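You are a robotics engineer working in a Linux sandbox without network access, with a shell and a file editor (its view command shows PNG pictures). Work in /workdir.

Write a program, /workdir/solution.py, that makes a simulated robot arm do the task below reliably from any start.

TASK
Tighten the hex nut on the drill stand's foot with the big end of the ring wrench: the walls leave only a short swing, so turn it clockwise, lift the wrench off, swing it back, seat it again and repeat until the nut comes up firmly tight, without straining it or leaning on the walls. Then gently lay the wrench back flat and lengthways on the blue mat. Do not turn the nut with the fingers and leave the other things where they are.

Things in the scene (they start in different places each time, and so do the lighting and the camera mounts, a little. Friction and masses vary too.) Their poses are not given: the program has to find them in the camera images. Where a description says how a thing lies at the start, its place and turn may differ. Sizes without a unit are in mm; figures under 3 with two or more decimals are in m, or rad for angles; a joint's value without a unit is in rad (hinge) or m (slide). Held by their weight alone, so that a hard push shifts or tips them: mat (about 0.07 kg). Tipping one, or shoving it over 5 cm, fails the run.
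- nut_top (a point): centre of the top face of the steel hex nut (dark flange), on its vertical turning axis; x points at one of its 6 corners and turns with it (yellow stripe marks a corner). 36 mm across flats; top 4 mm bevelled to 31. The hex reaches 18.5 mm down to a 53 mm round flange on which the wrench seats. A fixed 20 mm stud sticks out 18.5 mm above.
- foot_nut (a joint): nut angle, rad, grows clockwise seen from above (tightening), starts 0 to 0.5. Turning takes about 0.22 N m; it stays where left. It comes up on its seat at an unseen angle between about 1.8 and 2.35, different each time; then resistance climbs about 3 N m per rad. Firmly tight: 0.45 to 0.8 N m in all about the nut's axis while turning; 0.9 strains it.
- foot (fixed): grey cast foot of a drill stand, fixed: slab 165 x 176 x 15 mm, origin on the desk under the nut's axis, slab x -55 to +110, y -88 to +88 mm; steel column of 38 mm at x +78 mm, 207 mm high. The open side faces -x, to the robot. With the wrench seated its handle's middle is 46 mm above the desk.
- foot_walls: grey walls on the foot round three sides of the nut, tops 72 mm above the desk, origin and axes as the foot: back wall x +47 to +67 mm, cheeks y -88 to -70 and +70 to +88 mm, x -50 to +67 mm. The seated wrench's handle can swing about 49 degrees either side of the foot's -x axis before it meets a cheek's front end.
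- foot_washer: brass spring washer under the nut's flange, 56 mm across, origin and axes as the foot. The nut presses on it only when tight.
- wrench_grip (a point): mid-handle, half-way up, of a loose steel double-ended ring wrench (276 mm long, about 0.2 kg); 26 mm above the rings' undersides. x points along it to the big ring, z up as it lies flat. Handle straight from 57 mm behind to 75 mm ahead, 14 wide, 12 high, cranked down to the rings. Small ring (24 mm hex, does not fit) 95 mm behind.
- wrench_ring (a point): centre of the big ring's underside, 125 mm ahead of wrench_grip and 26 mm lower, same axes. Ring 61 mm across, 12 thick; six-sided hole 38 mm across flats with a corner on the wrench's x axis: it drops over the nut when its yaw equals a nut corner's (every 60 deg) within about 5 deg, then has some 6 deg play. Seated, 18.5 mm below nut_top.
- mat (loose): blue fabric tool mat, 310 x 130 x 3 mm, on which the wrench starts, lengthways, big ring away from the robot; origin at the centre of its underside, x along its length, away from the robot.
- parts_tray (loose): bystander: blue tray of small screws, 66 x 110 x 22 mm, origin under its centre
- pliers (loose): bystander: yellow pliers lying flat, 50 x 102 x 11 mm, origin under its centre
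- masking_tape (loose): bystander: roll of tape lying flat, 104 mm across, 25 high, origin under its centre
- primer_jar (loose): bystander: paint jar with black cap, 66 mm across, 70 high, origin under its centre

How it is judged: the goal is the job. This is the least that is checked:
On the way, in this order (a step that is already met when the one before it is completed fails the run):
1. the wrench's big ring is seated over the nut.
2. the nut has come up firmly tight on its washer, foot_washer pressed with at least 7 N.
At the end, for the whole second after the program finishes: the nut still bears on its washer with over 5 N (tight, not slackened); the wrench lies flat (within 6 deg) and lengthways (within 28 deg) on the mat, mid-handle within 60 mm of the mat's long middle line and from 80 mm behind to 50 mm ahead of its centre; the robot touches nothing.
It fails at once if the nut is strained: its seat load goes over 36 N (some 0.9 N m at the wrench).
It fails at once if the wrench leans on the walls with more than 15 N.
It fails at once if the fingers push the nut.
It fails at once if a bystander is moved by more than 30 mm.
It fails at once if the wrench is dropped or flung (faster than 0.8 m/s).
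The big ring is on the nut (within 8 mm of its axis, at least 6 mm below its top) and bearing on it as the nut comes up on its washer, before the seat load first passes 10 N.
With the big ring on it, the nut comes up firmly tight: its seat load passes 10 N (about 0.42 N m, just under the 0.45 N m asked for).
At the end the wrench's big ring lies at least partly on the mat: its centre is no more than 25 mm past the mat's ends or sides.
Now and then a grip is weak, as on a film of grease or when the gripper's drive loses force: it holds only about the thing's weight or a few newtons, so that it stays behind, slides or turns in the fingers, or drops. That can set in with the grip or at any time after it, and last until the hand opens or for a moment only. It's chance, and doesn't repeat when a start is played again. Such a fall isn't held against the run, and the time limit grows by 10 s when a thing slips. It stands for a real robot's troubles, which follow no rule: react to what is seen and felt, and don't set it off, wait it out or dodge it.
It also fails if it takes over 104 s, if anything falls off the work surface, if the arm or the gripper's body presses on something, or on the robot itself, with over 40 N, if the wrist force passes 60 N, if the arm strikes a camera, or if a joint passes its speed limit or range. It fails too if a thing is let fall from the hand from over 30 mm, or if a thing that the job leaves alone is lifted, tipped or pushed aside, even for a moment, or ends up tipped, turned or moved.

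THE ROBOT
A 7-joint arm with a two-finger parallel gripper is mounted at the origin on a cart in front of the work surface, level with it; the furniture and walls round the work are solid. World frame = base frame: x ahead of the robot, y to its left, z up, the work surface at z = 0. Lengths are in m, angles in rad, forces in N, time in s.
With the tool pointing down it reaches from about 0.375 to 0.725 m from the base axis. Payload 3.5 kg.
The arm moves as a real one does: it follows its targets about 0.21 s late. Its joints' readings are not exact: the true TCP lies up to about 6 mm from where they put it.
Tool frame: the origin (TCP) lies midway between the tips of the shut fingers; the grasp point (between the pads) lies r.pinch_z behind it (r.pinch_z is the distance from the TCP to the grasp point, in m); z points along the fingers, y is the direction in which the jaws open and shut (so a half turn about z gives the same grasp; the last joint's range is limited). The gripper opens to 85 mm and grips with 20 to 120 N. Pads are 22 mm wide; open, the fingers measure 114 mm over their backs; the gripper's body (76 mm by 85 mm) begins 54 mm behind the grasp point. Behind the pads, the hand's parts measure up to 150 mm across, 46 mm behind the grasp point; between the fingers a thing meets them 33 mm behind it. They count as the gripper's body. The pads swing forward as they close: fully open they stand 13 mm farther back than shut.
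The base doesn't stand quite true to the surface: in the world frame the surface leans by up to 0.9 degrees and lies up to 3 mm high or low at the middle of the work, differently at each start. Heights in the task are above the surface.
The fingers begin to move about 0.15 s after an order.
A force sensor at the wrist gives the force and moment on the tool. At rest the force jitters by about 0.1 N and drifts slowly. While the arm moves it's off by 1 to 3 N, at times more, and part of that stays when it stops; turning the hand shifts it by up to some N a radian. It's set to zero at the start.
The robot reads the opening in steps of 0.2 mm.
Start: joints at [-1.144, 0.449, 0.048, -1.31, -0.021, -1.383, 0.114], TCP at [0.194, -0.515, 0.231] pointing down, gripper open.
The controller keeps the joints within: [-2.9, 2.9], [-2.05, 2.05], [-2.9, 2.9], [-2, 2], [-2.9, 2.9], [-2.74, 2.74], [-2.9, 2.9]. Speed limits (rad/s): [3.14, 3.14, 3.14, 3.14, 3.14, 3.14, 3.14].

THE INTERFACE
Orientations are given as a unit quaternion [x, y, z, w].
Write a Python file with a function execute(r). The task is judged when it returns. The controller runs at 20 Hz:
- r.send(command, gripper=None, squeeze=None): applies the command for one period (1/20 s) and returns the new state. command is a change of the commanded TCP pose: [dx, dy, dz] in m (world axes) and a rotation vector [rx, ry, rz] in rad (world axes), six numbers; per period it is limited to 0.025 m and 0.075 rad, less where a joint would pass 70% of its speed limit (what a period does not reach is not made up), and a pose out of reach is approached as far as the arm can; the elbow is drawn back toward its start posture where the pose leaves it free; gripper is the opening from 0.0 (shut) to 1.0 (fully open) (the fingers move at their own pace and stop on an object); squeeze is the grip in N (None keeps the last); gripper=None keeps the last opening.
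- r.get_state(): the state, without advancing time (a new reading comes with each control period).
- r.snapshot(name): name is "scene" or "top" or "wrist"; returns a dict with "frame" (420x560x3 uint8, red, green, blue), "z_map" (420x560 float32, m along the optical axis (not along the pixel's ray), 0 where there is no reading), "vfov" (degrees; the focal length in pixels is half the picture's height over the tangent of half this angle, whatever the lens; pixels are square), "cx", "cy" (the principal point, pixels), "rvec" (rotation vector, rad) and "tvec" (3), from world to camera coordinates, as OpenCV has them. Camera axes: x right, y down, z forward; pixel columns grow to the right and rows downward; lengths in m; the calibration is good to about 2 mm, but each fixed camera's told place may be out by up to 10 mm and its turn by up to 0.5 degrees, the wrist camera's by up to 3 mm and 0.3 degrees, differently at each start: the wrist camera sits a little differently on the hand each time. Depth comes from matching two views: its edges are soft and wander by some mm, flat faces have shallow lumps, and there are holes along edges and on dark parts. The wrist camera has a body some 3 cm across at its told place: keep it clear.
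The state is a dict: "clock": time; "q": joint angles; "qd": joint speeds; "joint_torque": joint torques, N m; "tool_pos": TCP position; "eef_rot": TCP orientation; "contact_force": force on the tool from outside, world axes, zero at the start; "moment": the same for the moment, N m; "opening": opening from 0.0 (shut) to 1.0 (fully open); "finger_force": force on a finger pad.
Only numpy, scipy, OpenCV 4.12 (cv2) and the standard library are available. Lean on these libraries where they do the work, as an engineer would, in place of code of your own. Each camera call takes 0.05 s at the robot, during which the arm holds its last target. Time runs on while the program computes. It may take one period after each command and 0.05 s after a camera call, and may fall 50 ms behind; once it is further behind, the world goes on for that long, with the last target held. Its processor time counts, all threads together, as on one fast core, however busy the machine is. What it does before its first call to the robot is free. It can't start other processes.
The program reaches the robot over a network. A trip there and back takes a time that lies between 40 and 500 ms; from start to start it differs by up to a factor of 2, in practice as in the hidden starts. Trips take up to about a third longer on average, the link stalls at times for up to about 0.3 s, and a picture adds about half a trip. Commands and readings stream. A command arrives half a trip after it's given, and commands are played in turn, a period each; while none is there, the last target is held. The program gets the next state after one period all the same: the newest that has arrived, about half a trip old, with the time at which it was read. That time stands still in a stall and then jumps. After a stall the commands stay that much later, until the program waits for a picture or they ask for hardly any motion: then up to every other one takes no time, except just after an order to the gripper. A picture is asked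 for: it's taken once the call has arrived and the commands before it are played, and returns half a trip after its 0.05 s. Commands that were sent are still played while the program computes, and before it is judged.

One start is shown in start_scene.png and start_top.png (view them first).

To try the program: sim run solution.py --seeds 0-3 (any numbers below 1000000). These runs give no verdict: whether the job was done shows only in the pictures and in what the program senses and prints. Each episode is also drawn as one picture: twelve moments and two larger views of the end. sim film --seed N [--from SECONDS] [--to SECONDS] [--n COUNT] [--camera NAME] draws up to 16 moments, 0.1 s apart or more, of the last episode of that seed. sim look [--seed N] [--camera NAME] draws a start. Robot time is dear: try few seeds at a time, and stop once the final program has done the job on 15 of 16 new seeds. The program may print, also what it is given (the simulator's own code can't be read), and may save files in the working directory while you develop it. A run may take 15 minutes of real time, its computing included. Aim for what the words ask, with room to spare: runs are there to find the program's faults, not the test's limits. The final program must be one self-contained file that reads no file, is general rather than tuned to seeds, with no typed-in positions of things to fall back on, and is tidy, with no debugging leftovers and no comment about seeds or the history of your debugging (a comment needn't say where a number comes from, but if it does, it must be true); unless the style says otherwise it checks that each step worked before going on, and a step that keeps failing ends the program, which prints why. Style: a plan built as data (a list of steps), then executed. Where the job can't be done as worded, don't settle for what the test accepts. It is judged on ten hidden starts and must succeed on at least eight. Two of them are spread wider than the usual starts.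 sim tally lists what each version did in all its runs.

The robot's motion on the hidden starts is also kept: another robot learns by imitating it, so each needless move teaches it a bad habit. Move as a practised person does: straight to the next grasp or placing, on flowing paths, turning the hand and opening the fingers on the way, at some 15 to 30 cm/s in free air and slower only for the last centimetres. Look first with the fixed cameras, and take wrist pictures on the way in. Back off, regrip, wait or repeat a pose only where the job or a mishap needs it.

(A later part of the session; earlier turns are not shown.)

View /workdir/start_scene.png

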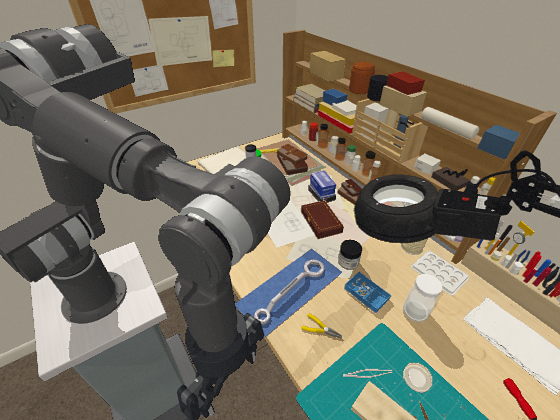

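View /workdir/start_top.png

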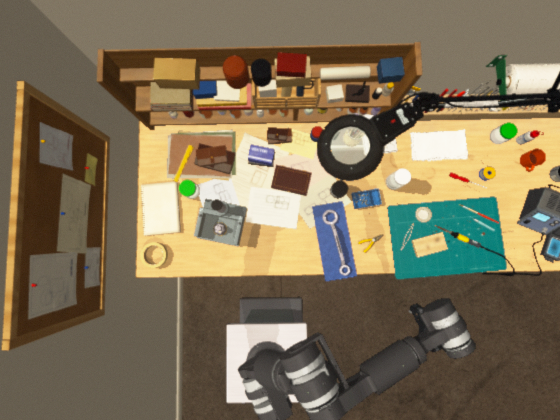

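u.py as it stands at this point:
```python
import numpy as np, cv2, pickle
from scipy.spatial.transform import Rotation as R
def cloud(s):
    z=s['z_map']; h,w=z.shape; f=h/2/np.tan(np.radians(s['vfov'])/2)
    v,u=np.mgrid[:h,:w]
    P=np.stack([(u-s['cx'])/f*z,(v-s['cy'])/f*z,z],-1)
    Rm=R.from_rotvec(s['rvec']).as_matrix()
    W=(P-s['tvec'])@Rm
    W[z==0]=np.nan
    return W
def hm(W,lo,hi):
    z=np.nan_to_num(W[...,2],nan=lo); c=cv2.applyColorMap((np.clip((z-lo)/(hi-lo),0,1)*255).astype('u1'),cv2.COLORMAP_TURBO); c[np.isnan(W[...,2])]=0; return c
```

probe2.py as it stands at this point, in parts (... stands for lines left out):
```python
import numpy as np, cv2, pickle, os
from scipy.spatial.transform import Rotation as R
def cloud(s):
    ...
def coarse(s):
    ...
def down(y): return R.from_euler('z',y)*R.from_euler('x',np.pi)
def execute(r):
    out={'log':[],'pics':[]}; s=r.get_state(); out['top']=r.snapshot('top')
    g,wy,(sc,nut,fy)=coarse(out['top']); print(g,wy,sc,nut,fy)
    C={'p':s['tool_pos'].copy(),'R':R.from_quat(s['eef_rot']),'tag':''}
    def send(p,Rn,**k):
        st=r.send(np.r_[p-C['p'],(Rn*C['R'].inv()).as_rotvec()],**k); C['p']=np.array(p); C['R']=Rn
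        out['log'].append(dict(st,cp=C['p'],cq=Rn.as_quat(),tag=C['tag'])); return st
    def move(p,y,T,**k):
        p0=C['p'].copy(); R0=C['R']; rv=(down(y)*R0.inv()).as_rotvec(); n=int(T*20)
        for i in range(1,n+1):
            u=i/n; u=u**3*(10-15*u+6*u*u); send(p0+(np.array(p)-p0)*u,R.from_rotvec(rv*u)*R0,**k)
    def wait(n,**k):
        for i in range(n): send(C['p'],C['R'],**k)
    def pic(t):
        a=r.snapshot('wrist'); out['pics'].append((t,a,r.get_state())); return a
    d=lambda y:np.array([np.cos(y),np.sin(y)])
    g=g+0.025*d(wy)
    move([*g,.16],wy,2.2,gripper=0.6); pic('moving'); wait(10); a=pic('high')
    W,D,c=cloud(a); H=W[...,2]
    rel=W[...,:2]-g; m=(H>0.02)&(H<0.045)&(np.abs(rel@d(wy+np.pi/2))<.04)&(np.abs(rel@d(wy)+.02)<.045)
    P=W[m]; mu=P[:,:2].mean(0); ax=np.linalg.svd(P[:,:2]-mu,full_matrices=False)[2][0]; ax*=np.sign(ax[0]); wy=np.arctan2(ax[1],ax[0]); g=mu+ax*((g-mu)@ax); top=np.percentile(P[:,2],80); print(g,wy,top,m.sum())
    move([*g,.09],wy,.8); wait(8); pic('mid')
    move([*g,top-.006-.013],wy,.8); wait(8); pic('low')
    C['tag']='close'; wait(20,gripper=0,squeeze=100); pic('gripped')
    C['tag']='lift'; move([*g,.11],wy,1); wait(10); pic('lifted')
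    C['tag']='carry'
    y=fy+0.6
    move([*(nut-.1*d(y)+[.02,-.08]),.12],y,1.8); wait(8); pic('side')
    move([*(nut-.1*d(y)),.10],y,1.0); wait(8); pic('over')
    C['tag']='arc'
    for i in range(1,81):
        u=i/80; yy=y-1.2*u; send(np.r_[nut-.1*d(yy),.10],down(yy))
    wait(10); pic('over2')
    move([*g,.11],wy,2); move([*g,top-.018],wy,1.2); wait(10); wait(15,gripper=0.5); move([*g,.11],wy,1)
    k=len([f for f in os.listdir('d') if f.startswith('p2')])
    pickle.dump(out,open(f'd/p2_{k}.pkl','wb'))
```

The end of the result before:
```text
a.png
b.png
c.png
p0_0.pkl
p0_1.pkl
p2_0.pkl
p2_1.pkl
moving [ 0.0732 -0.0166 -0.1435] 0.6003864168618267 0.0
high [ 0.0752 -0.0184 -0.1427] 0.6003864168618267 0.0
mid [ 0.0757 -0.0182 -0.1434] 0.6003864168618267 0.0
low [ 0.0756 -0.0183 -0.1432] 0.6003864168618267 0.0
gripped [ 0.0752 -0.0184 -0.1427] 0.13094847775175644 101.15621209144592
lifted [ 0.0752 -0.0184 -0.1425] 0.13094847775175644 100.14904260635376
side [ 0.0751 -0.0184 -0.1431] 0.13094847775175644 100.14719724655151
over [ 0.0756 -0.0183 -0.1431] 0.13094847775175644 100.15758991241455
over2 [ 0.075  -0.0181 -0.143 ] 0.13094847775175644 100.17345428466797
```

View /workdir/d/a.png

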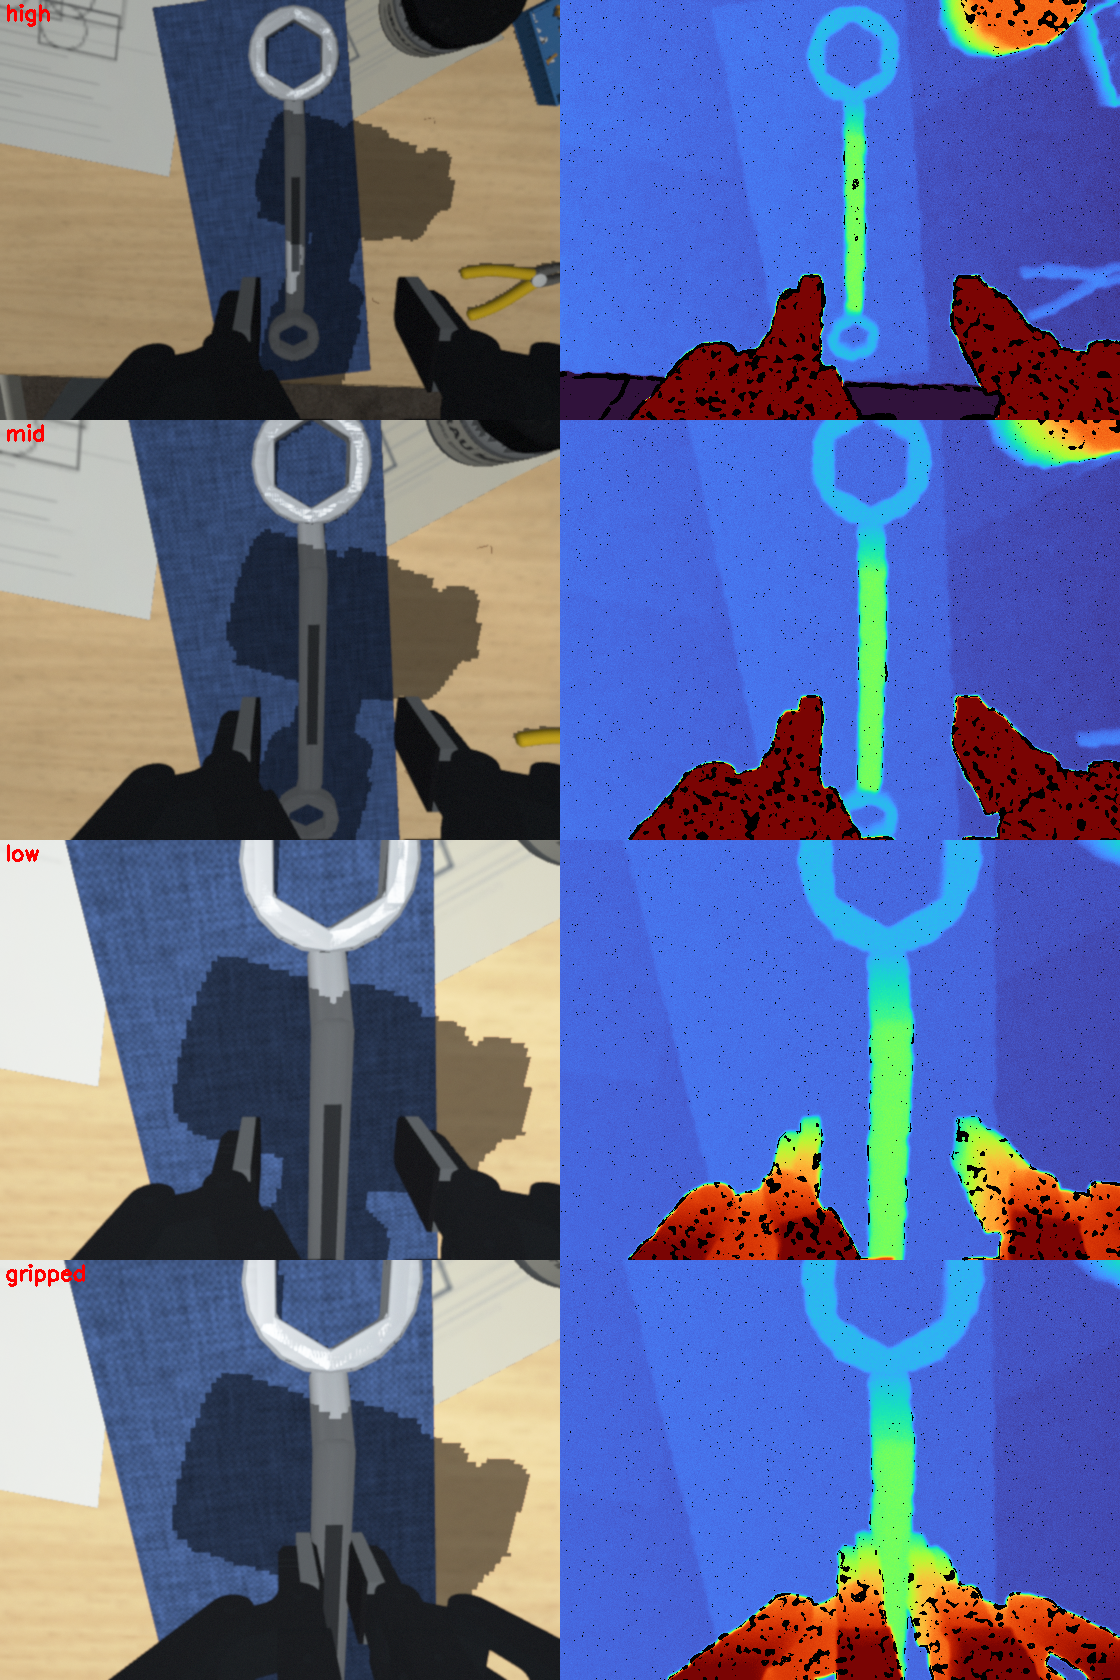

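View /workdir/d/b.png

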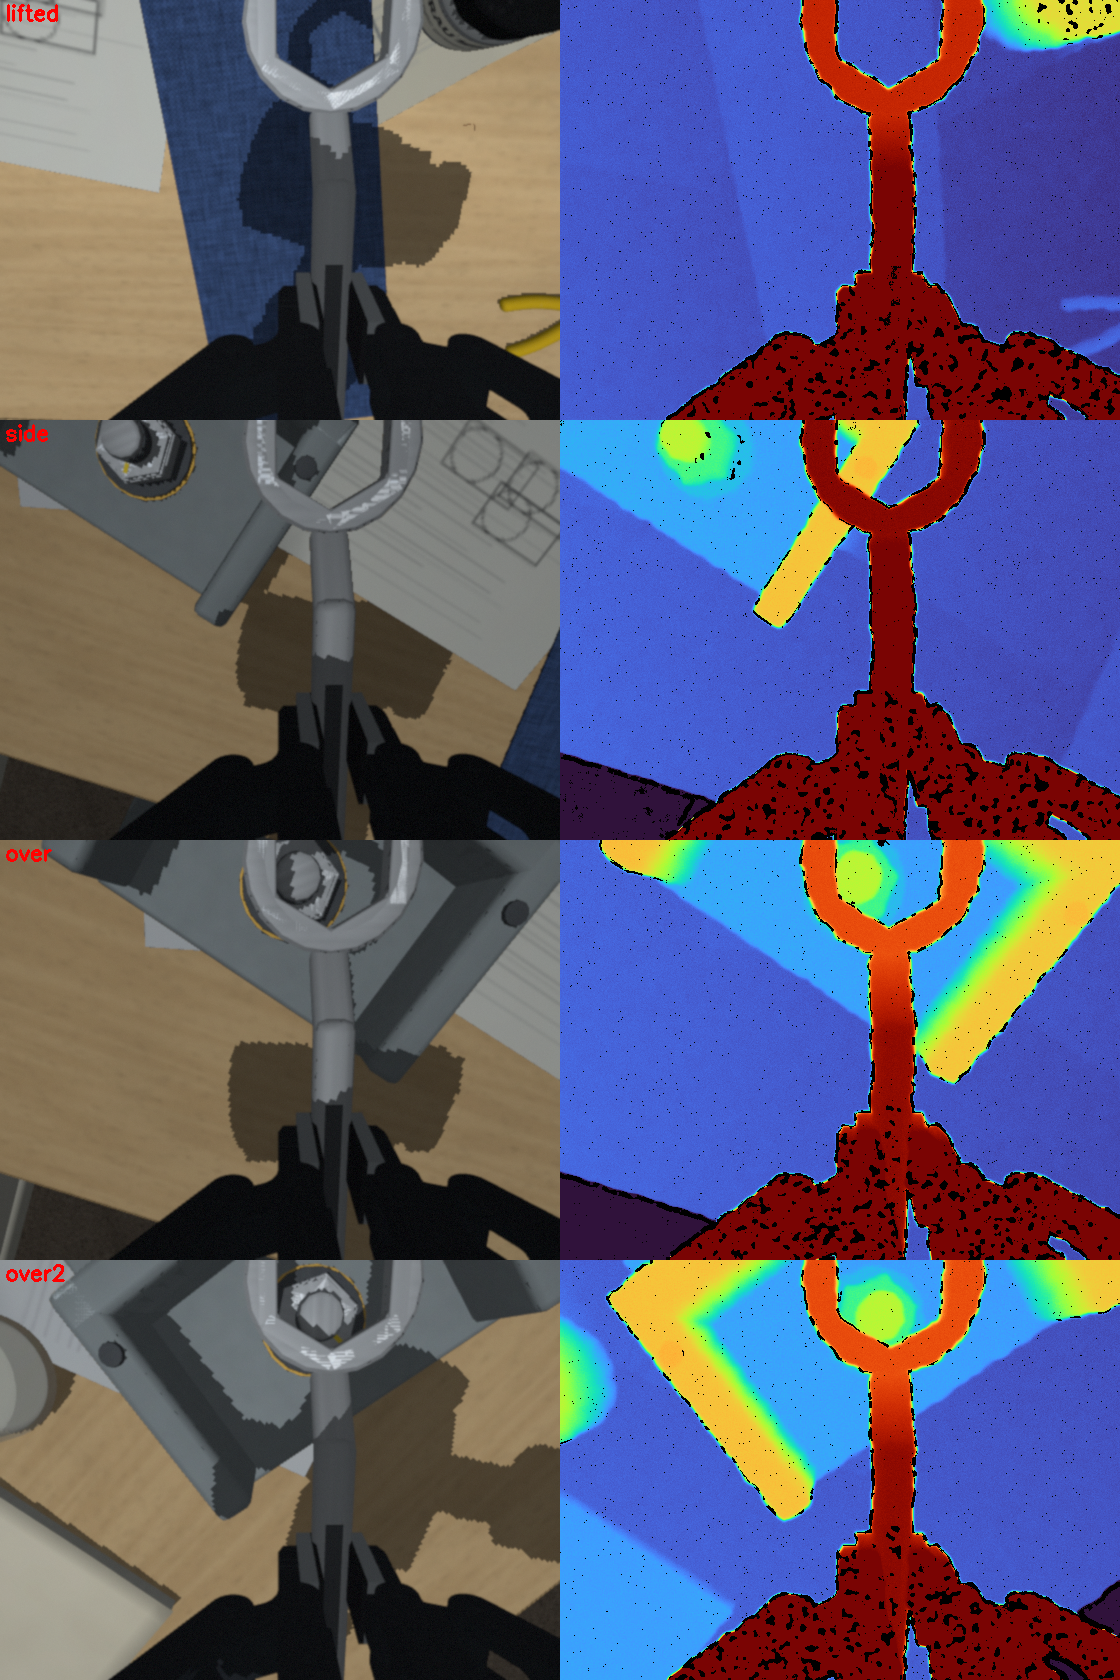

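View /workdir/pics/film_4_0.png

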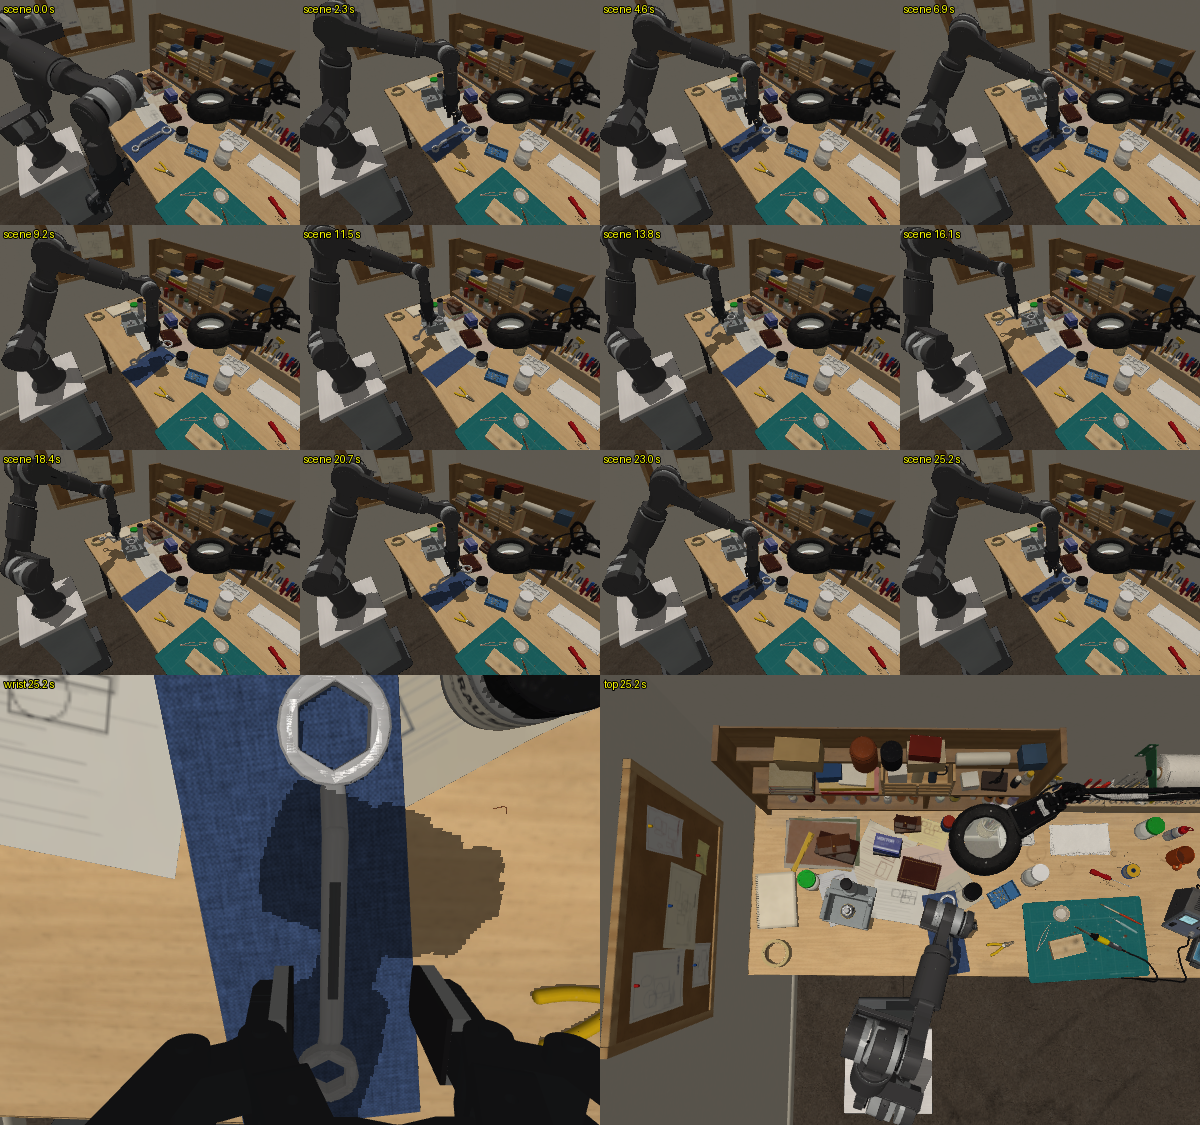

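```bash
cd /workdir; cat >> u.py <<'E'
def plot(panels,t,fn,w=1500,h=190,marks=None):
    ims=[]
    for name,Y in panels:
        Y=np.array(Y,float).reshape(len(t),-1); im=np.full((h,w,3),255,'u1'); lo,hi=np.nanmin(Y),np.nanmax(Y); hi+=1e-9
        X=(60+(t-t[0])/(t[-1]-t[0])*(w-70)).astype(int)
        for v in np.linspace(lo,hi,5):
            y=int(h-10-(v-lo)/(hi-lo)*(h-25)); cv2.line(im,(60,y),(w,y),(225,)*3); cv2.putText(im,f'{v:.3g}',(0,y+4),0,.42,(0,0,0))
        for s in range(int(t[0])+1,int(t[-1])+1):
            x=int(np.interp(s,t,X)); cv2.line(im,(x,10),(x,h),(235,)*3); cv2.putText(im,str(s),(x,h-1),0,.35,(0,0,0))
        for j in range(Y.shape[1]):
            ok=np.isfinite(Y[:,j]); cv2.polylines(im,[np.c_[X[ok],(h-10-(Y[ok,j]-lo)/(hi-lo)*(h-25)).astype(int)]],False,[(0,0,220),(0,160,0),(220,0,0),(0,0,0)][j%4],1,cv2.LINE_AA)
        cv2.putText(im,name,(70,14),0,.5,(0,0,0)); ims.append(im)
    cv2.imwrite(fn,np.vstack(ims))
E
cat > t3.py <<'E'
from u import *
for k in (0,1):
    d=pickle.load(open(f'd/p2_{k}.pkl','rb')); L=d['log']; g=lambda n:np.array([l[n] for l in L])
    t=g('clock'); Rt=R.from_quat(g('eef_rot')); F=Rt.inv().apply(g('contact_force')); M=Rt.inv().apply(g('moment'))
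    plot([('p',g('tool_pos')),('err mm',np.clip(1e3*(g('tool_pos')-g('cp')),-6,6)),('rot err deg',np.clip(np.degrees((Rt*R.from_quat(g('cq')).inv()).as_rotvec()),-1,1)),('F tool',F),('M tool',M),('dt',np.r_[0,np.diff(t)].clip(0,.4))],t,f'd/{"ab"[k]}.png',h=170)
ims=[]
for k in (0,1):
    d=pickle.load(open(f'd/p2_{k}.pkl','rb')); row=[]
    for t,a,s in d['pics']:
        if t in('side','over','over2'):
            W=cloud(a); m=(W[...,2]>.052)&(W[...,2]<.064); m=cv2.erode(m.astype('u1'),np.ones((15,15))); v,u=np.nonzero(m); print(t,np.nanmean(W[v,u],0)); u=int(np.median(u)); sl=np.s_[0:130,max(0,u-70):max(0,u-70)+140]
            row.append(cv2.resize(np.vstack([a['frame'][sl][...,::-1],hm(W,.01,.06)[sl]]),None,fx=2.2,fy=2.2,interpolation=cv2.INTER_CUBIC))
    ims.append(np.hstack(row))
cv2.imwrite('d/c.png',np.hstack(ims))
E
python3 t3.py
```

View /workdir/d/a.png

View /workdir/d/b.png

View /workdir/d/c.png

```text
side [0.5775632  0.15693302 0.06032135]
over [0.57603897 0.15713001 0.05970796]
over2 [0.58358624 0.17023543 0.05934244]
side [nan nan nan]
/workdir/t3.py:11: RuntimeWarning: Mean of empty slice
  W=cloud(a); m=(W[...,2]>.052)&(W[...,2]<.064); m=cv2.erode(m.astype('u1'),np.ones((15,15))); v,u=np.nonzero(m); print(t,np.nanmean(W[v,u],0)); u=int(np.median(u)); sl=np.s_[0:130,max(0,u-70):max(0,u-70)+140]
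numpy/_core/fromnumeric.py:3860: RuntimeWarning: Mean of empty slice.
  return _methods._mean(a, axis=axis, dtype=dtype,
numpy/_core/_methods.py:144: RuntimeWarning: invalid value encountered in scalar divide
  ret = ret.dtype.type(ret / rcount)
Traceback (most recent call last):
  File "/workdir/t3.py", line 11, in <module>
    W=cloud(a); m=(W[...,2]>.052)&(W[...,2]<.064); m=cv2.erode(m.astype('u1'),np.ones((15,15))); v,u=np.nonzero(m); print(t,np.nanmean(W[v,u],0)); u=int(np.median(u)); sl=np.s_[0:130,max(0,u-70):max(0,u-70)+140]
                                                                                                                                                     ~~~^^^^^^^^^^^^^^
ValueError: cannot convert float NaN to integer
```

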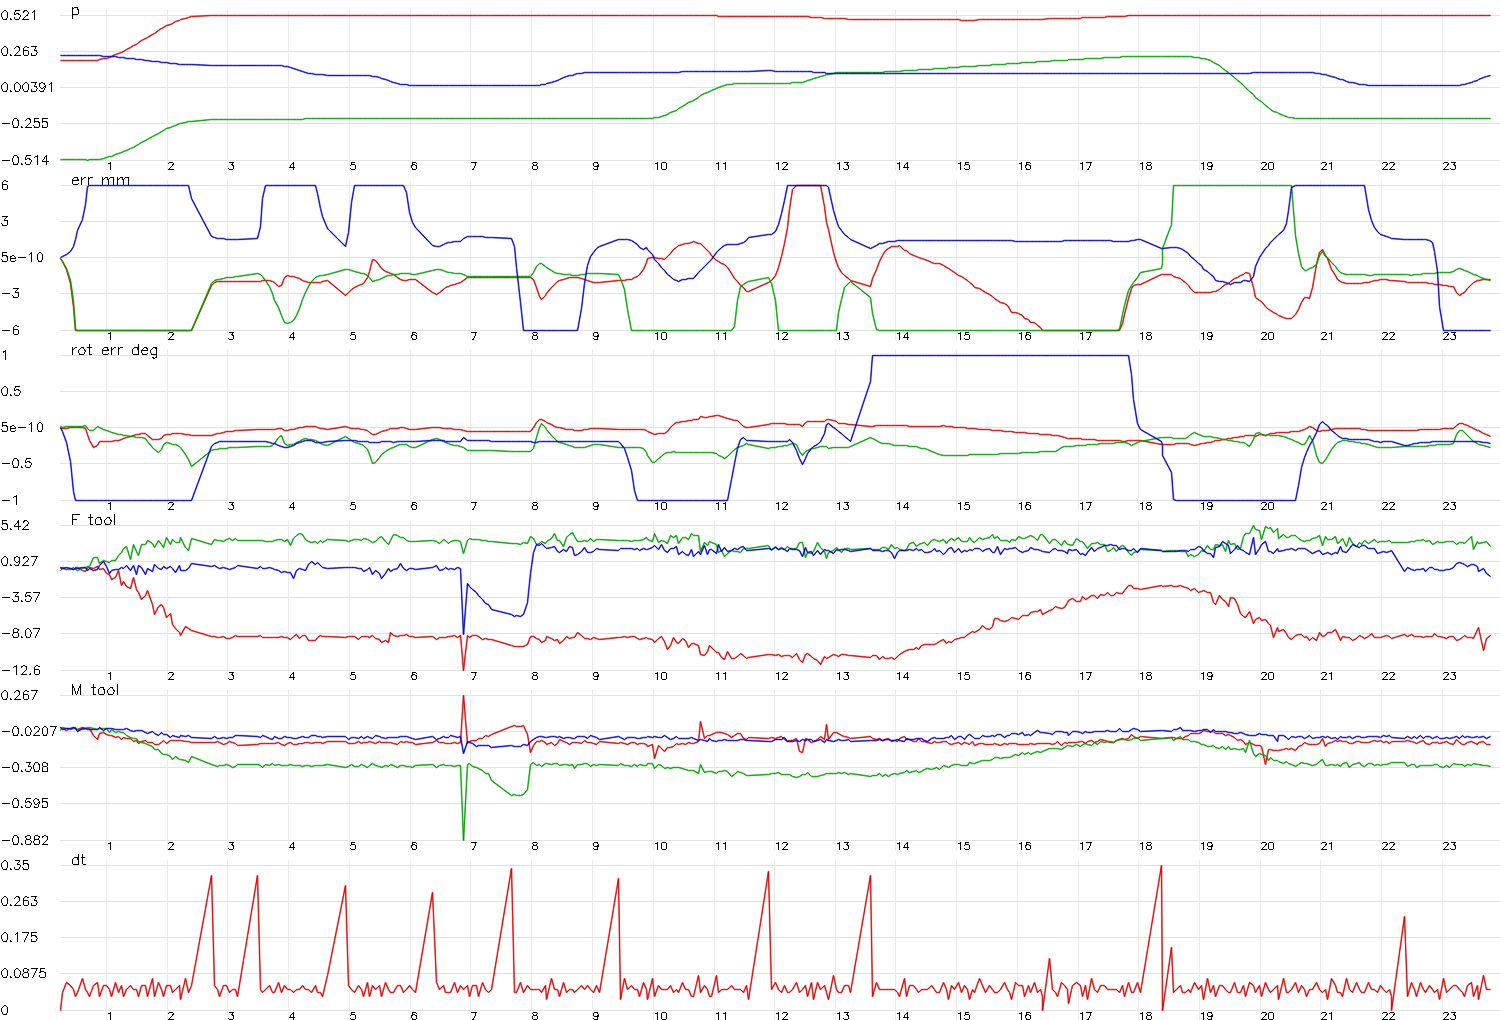

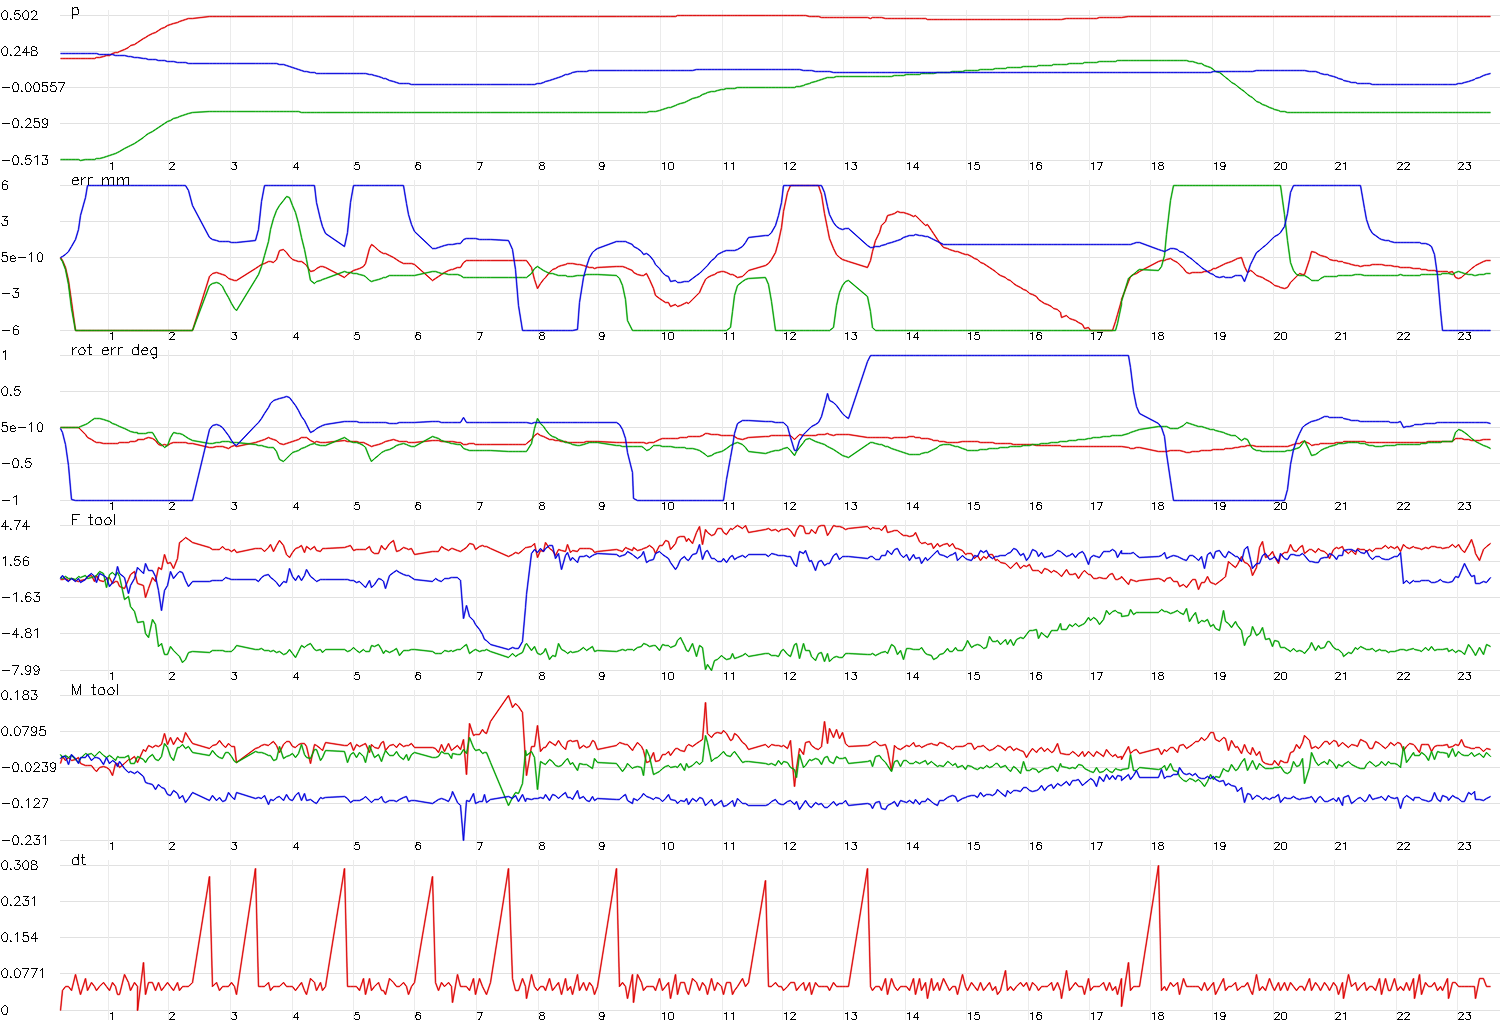

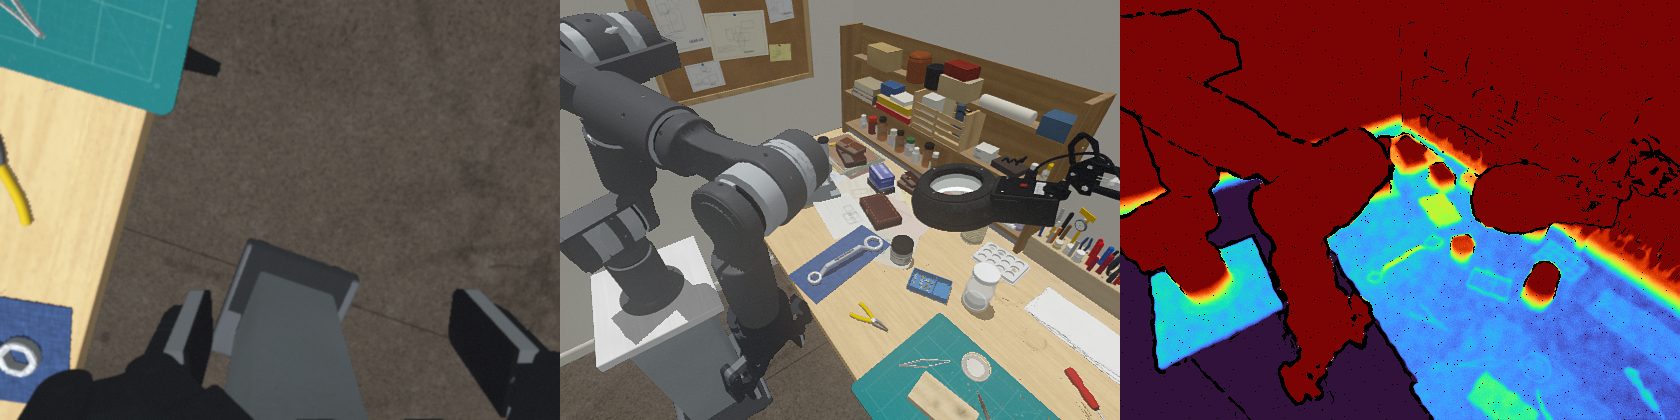

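```bash
cd /workdir; cat > t3.py <<'E'
from u import *
np.set_printoptions(precision=3,suppress=True)
P=[]
for k in (0,1):
    d=pickle.load(open(f'd/p2_{k}.pkl','rb')); L=d['log']; g=lambda n:np.array([l[n] for l in L])
    t=g('clock'); Rt=R.from_quat(g('eef_rot')).as_matrix(); held=(t>8.5)&(t<21); free=(t<6.5)|(t>22.6)
    res=[]
    for n in ('contact_force','moment'):
        Y=g(n); use=held|free
        A=np.concatenate([(Rt-Rt[0])[:,:,:2], Rt*held[:,None,None]],2)
        x=np.linalg.lstsq(A[use].reshape(-1,5),Y[use].ravel(),rcond=None)[0]; r=Y-A@x; r[~use]=np.nan; print(n,x,np.nanstd(r,0))
        P.append((n,np.einsum('nji,nj->ni',Rt,r)))
        yaw=np.arctan2(Rt[:,1,0],Rt[:,0,0]); 
        for nm,Z in (('tool',np.einsum('nji,nj->ni',Rt,Y)),('world',Y)):
          for nb,B in (('lin',np.c_[yaw,held,0*t+1]),('trig',np.c_[np.cos(yaw),np.sin(yaw),held,0*t+1])):
            x=np.linalg.lstsq(B[use],Z[use],rcond=None)[0]; print('  ',nm,nb,(Z-B@x)[use].std(0),x.T.tolist() if 0 else x.T.ravel())
plot([(a,b[:400]) for a,b in P],t[:400],'d/a.png')
ims=[]
for k in (0,1):
    d=pickle.load(open(f'd/p2_{k}.pkl','rb')); row=[]
    for t,a,s in d['pics']:
        if t in('side','over','over2'):
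            W=cloud(a); nut=[(.587,.154),(.569,.124)][k]; m=(W[...,2]>.05)&(W[...,2]<.064)&(np.linalg.norm(W[...,:2]-nut,axis=2)<.035); v,u=np.nonzero(cv2.erode(m.astype('u1'),np.ones((5,5)))); 
            if len(u)==0: print(t,'none'); u=[280]
            else: print(t,np.nanmean(W[v,u],0)*1e3,len(u))
            u=int(np.median(u)); sl=np.s_[0:130,max(0,u-70):max(0,u-70)+140]
            row.append(cv2.resize(np.vstack([a['frame'][sl][...,::-1],hm(W,.01,.06)[sl]]),None,fx=2.2,fy=2.2,interpolation=cv2.INTER_CUBIC))
    ims.append(np.hstack(row))
cv2.imwrite('d/c.png',np.hstack(ims))
E
python3 t3.py
```

View /workdir/d/a.png

View /workdir/d/c.png

```text
contact_force [-6.567 -4.031 -0.17   0.106  2.28 ] [0.402 0.447 0.35 ]
   tool lin [0.404 0.831 0.35 ] [-7.026 -0.01  -8.087  1.02   0.079  3.136 -0.068  2.305  0.001]
   tool trig [0.387 0.456 0.349] [-1.302 -7.501 -0.138 -6.709  7.637 -1.48   0.085 -4.072  0.181 -0.139
  2.304 -0.169]
   world lin [0.557 0.714 0.349] [-5.464  0.022 -7.781 -4.732  0.031 -3.905  0.035 -2.312 -0.033]
   world trig [0.394 0.45  0.348] [-6.046 -4.092 -0.07  -1.972  3.876 -6.715 -0.061 -7.454 -0.18   0.102
 -2.311  0.136]
moment [ 0.139 -0.221 -0.    -0.003 -0.059] [0.027 0.013 0.038]
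   tool lin [0.036 0.014 0.009] [-0.032  0.002 -0.104 -0.235  0.003 -0.276 -0.064  0.001 -0.067]
   tool trig [0.026 0.014 0.008] [-0.26   0.054  0.002  0.142 -0.07  -0.242 -0.001 -0.205  0.006 -0.074
  0.    -0.071]
   world lin [0.033 0.018 0.009] [-0.158  0.006 -0.13   0.186 -0.008  0.269  0.063 -0.001  0.067]
   world trig [0.027 0.012 0.009] [ 0.123 -0.222  0.003 -0.243  0.206  0.14  -0.004  0.071 -0.007  0.074
 -0.     0.072]
contact_force [ 5.108 -1.55  -0.11   0.207  2.018] [0.394 0.439 0.42 ]
   tool lin [0.603 0.613 0.416] [ 3.132 -0.2    2.281 -3.845  0.226 -5.433 -0.135  1.993 -0.005]
   tool trig [0.366 0.455 0.415] [-3.448  4.336 -0.073  5.249 -4.978 -3.079  0.194 -0.865  0.244 -0.211
  1.986 -0.218]
   world lin [0.686 0.432 0.416] [-0.073  0.074  1.233  4.803 -0.32   5.801  0.127 -1.992 -0.009]
   world trig [0.382 0.439 0.414] [ 5.215 -1.347  0.002 -3.414  2.061  4.854 -0.223  3.8   -0.266  0.208
 -1.985  0.224]
moment [ 0.01   0.03  -0.    -0.032 -0.101] [0.022 0.012 0.054]
   tool lin [0.021 0.015 0.009] [ 0.026  0.002  0.03   0.017 -0.034  0.013 -0.076  0.001 -0.097]
   tool trig [0.021 0.014 0.008] [ 0.036  0.02   0.002 -0.003 -0.039  0.029 -0.033  0.048 -0.061 -0.07
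  0.    -0.04 ]
   world lin [0.024 0.013 0.009] [ 0.015  0.002  0.03   0.     0.026 -0.004  0.076 -0.002  0.097]
   world trig [0.023 0.012 0.008] [ 0.062  0.     0.002 -0.026 -0.041  0.011  0.027  0.033  0.061  0.07
 -0.     0.04 ]
side [576.56  157.28   59.816] 1257
over [576.659 159.248  59.511] 1351
over2 [577.312 161.771  59.199] 1344
side [564.121 111.336  53.703] 26
over [572.012 118.463  54.332] 796
over2 [572.607 119.64   54.137] 923
```

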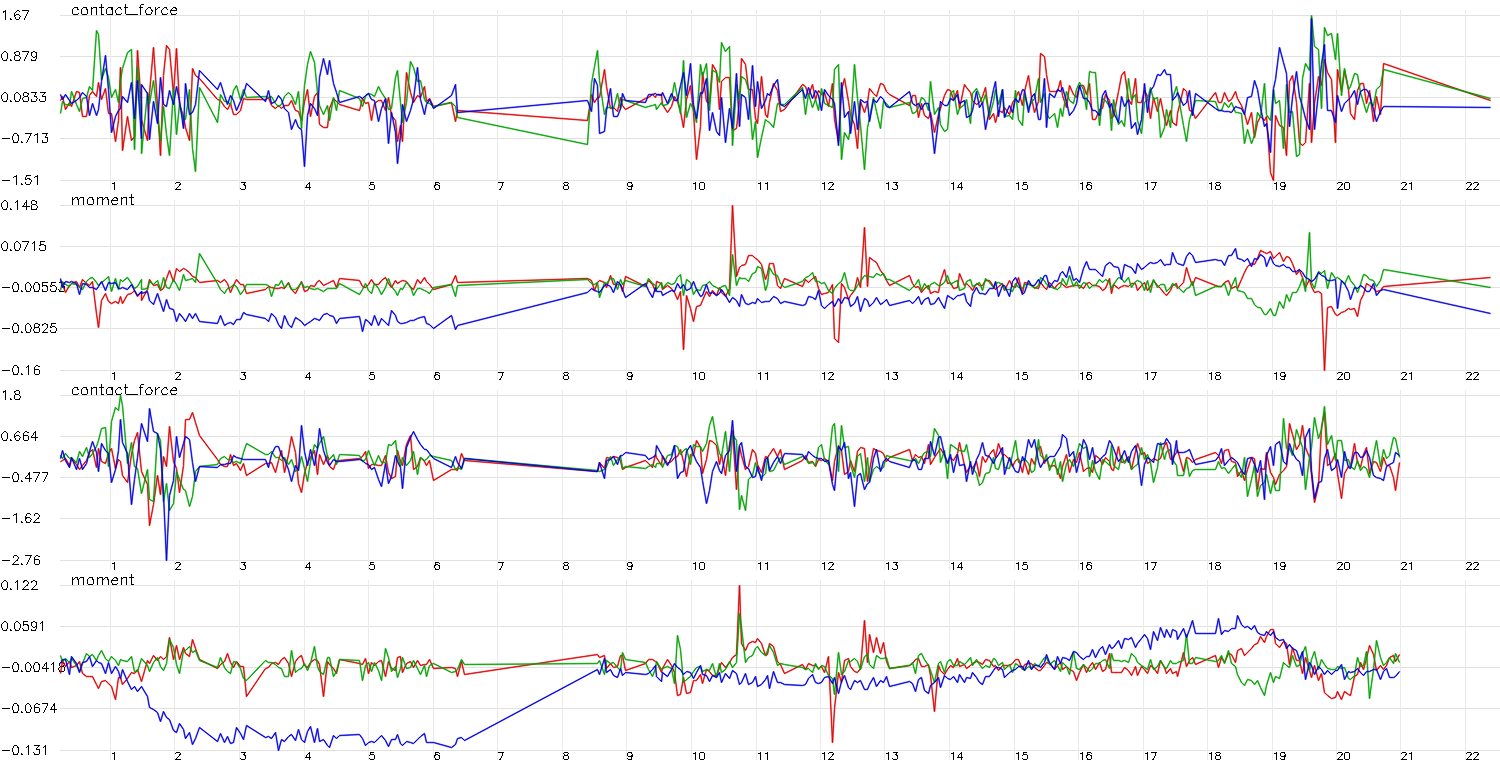

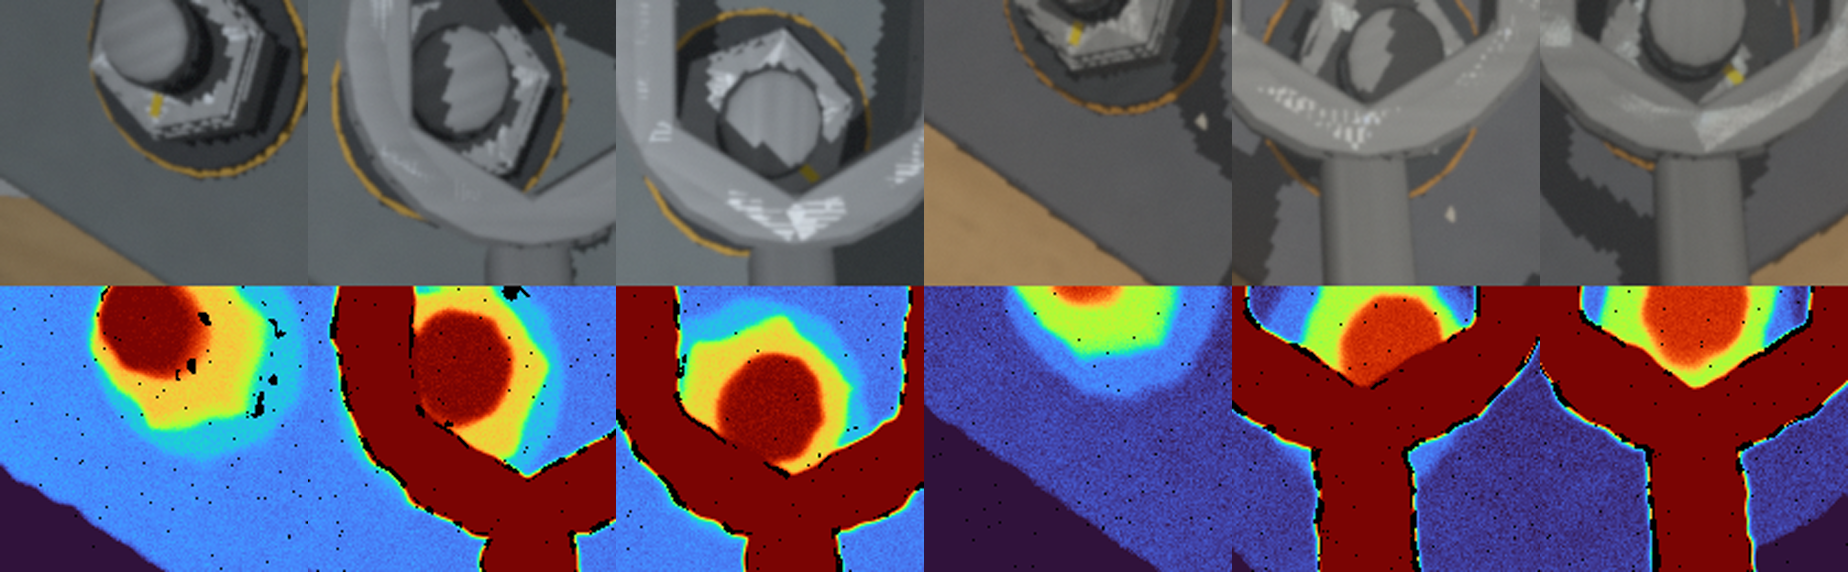

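```bash
cd /workdir; cat > t4.py <<'E'
from u import *
np.set_printoptions(precision=1,suppress=True,linewidth=200)
ims=[]
for k in (0,1):
    d=pickle.load(open(f'd/p2_{k}.pkl','rb'))
    for t,a,s in d['pics']:
        if t in ('high','lifted'):
            W=cloud(a).reshape(-1,3); Rt=R.from_quat(s['eef_rot']); P=Rt.inv().apply(W-s['tool_pos'])*[1,-1,-1]*1e3; P=P[np.isfinite(P[:,0])]
            if t=='lifted':
                for z in range(0,70,5):
                    m=(P[:,2]>z)&(P[:,2]<z+5)&(P[:,0]<25)&(P[:,0]>-25)
                    if m.sum()>10: print(z,np.percentile(P[m,1],[.5,99.5]),np.percentile(P[m,0],[50,97]))
            else: P[:,2]+=143
            P=P[(P[:,2]>-8)&(P[:,2]<70)&(abs(P[:,1])<45)&(abs(P[:,0])<145)]
            im=np.zeros((800,1500,3),'u1'); c=cv2.applyColorMap(np.clip((P[:,2]+8)*6,0,255).astype('u1'),cv2.COLORMAP_TURBO)[:,0]
            X=((P[:,0]+150)*5).astype(int); im[((45-P[:,1])*5).astype(int),X]=c; im[((70-P[:,2])*4).astype(int)+470,X]=255
            for x in range(-140,150,10): cv2.line(im,((x+150)*5,440),((x+150)*5,470),(0,255,255)); cv2.putText(im,str(x),((x+150)*5,435),0,.4,(0,255,255))
            for z in range(0,70,10): cv2.line(im,(0,(70-z)*4+470),(1500,(70-z)*4+470),(0,90,90))
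            if k==0: ims.append(im)
cv2.imwrite('d/a.png',np.vstack(ims))
E
python3 t4.py
```

View /workdir/d/a.png

```text
0 [-56.2  19. ] [ 6.8 22.9]
5 [-39.9  25.6] [ 8.8 21.9]
10 [-25.4  18.4] [ 9.4 23.9]
15 [-20.8  17.8] [ 6.  23.6]
20 [-39.8  40.9] [5.7 9.8]
25 [-52.7  34. ] [5.7 9.4]
30 [-56.4  50.2] [7.4 9.7]
35 [-50.6  50.9] [6.5 9.8]
40 [-57.   53.8] [ 6.2 11.8]
45 [-49.4  40.6] [ 9.  11.9]
50 [-42.6  44.7] [ 9.8 11.8]
55 [-44.8  44.9] [ 7.  10.9]
60 [-46.4  51.2] [10. 13.]
65 [-44.6  51.8] [10.4 15.7]
0 [-60.9  31.5] [ 7.  20.3]
5 [-50.8  47.9] [ 8.9 23.9]
10 [-37.5  38.6] [ 9.5 24. ]
15 [-20.   21.2] [ 5.4 23.5]
20 [-38.4  42. ] [5.4 9.9]
25 [-58.4  48.3] [5.8 9.8]
30 [-63.   60.1] [8.1 9.9]
35 [-55.9  61.8] [ 5.1 10. ]
40 [-53.6  62.3] [ 7.8 12. ]
45 [-50.9  51.2] [ 9.7 11.9]
50 [-44.5  47.3] [ 9.7 12. ]
55 [-43.5  48.4] [ 7.3 11.1]
60 [-45.4  53.5] [10.2 13.8]
65 [-44.4  54.7] [10.6 16. ]
```

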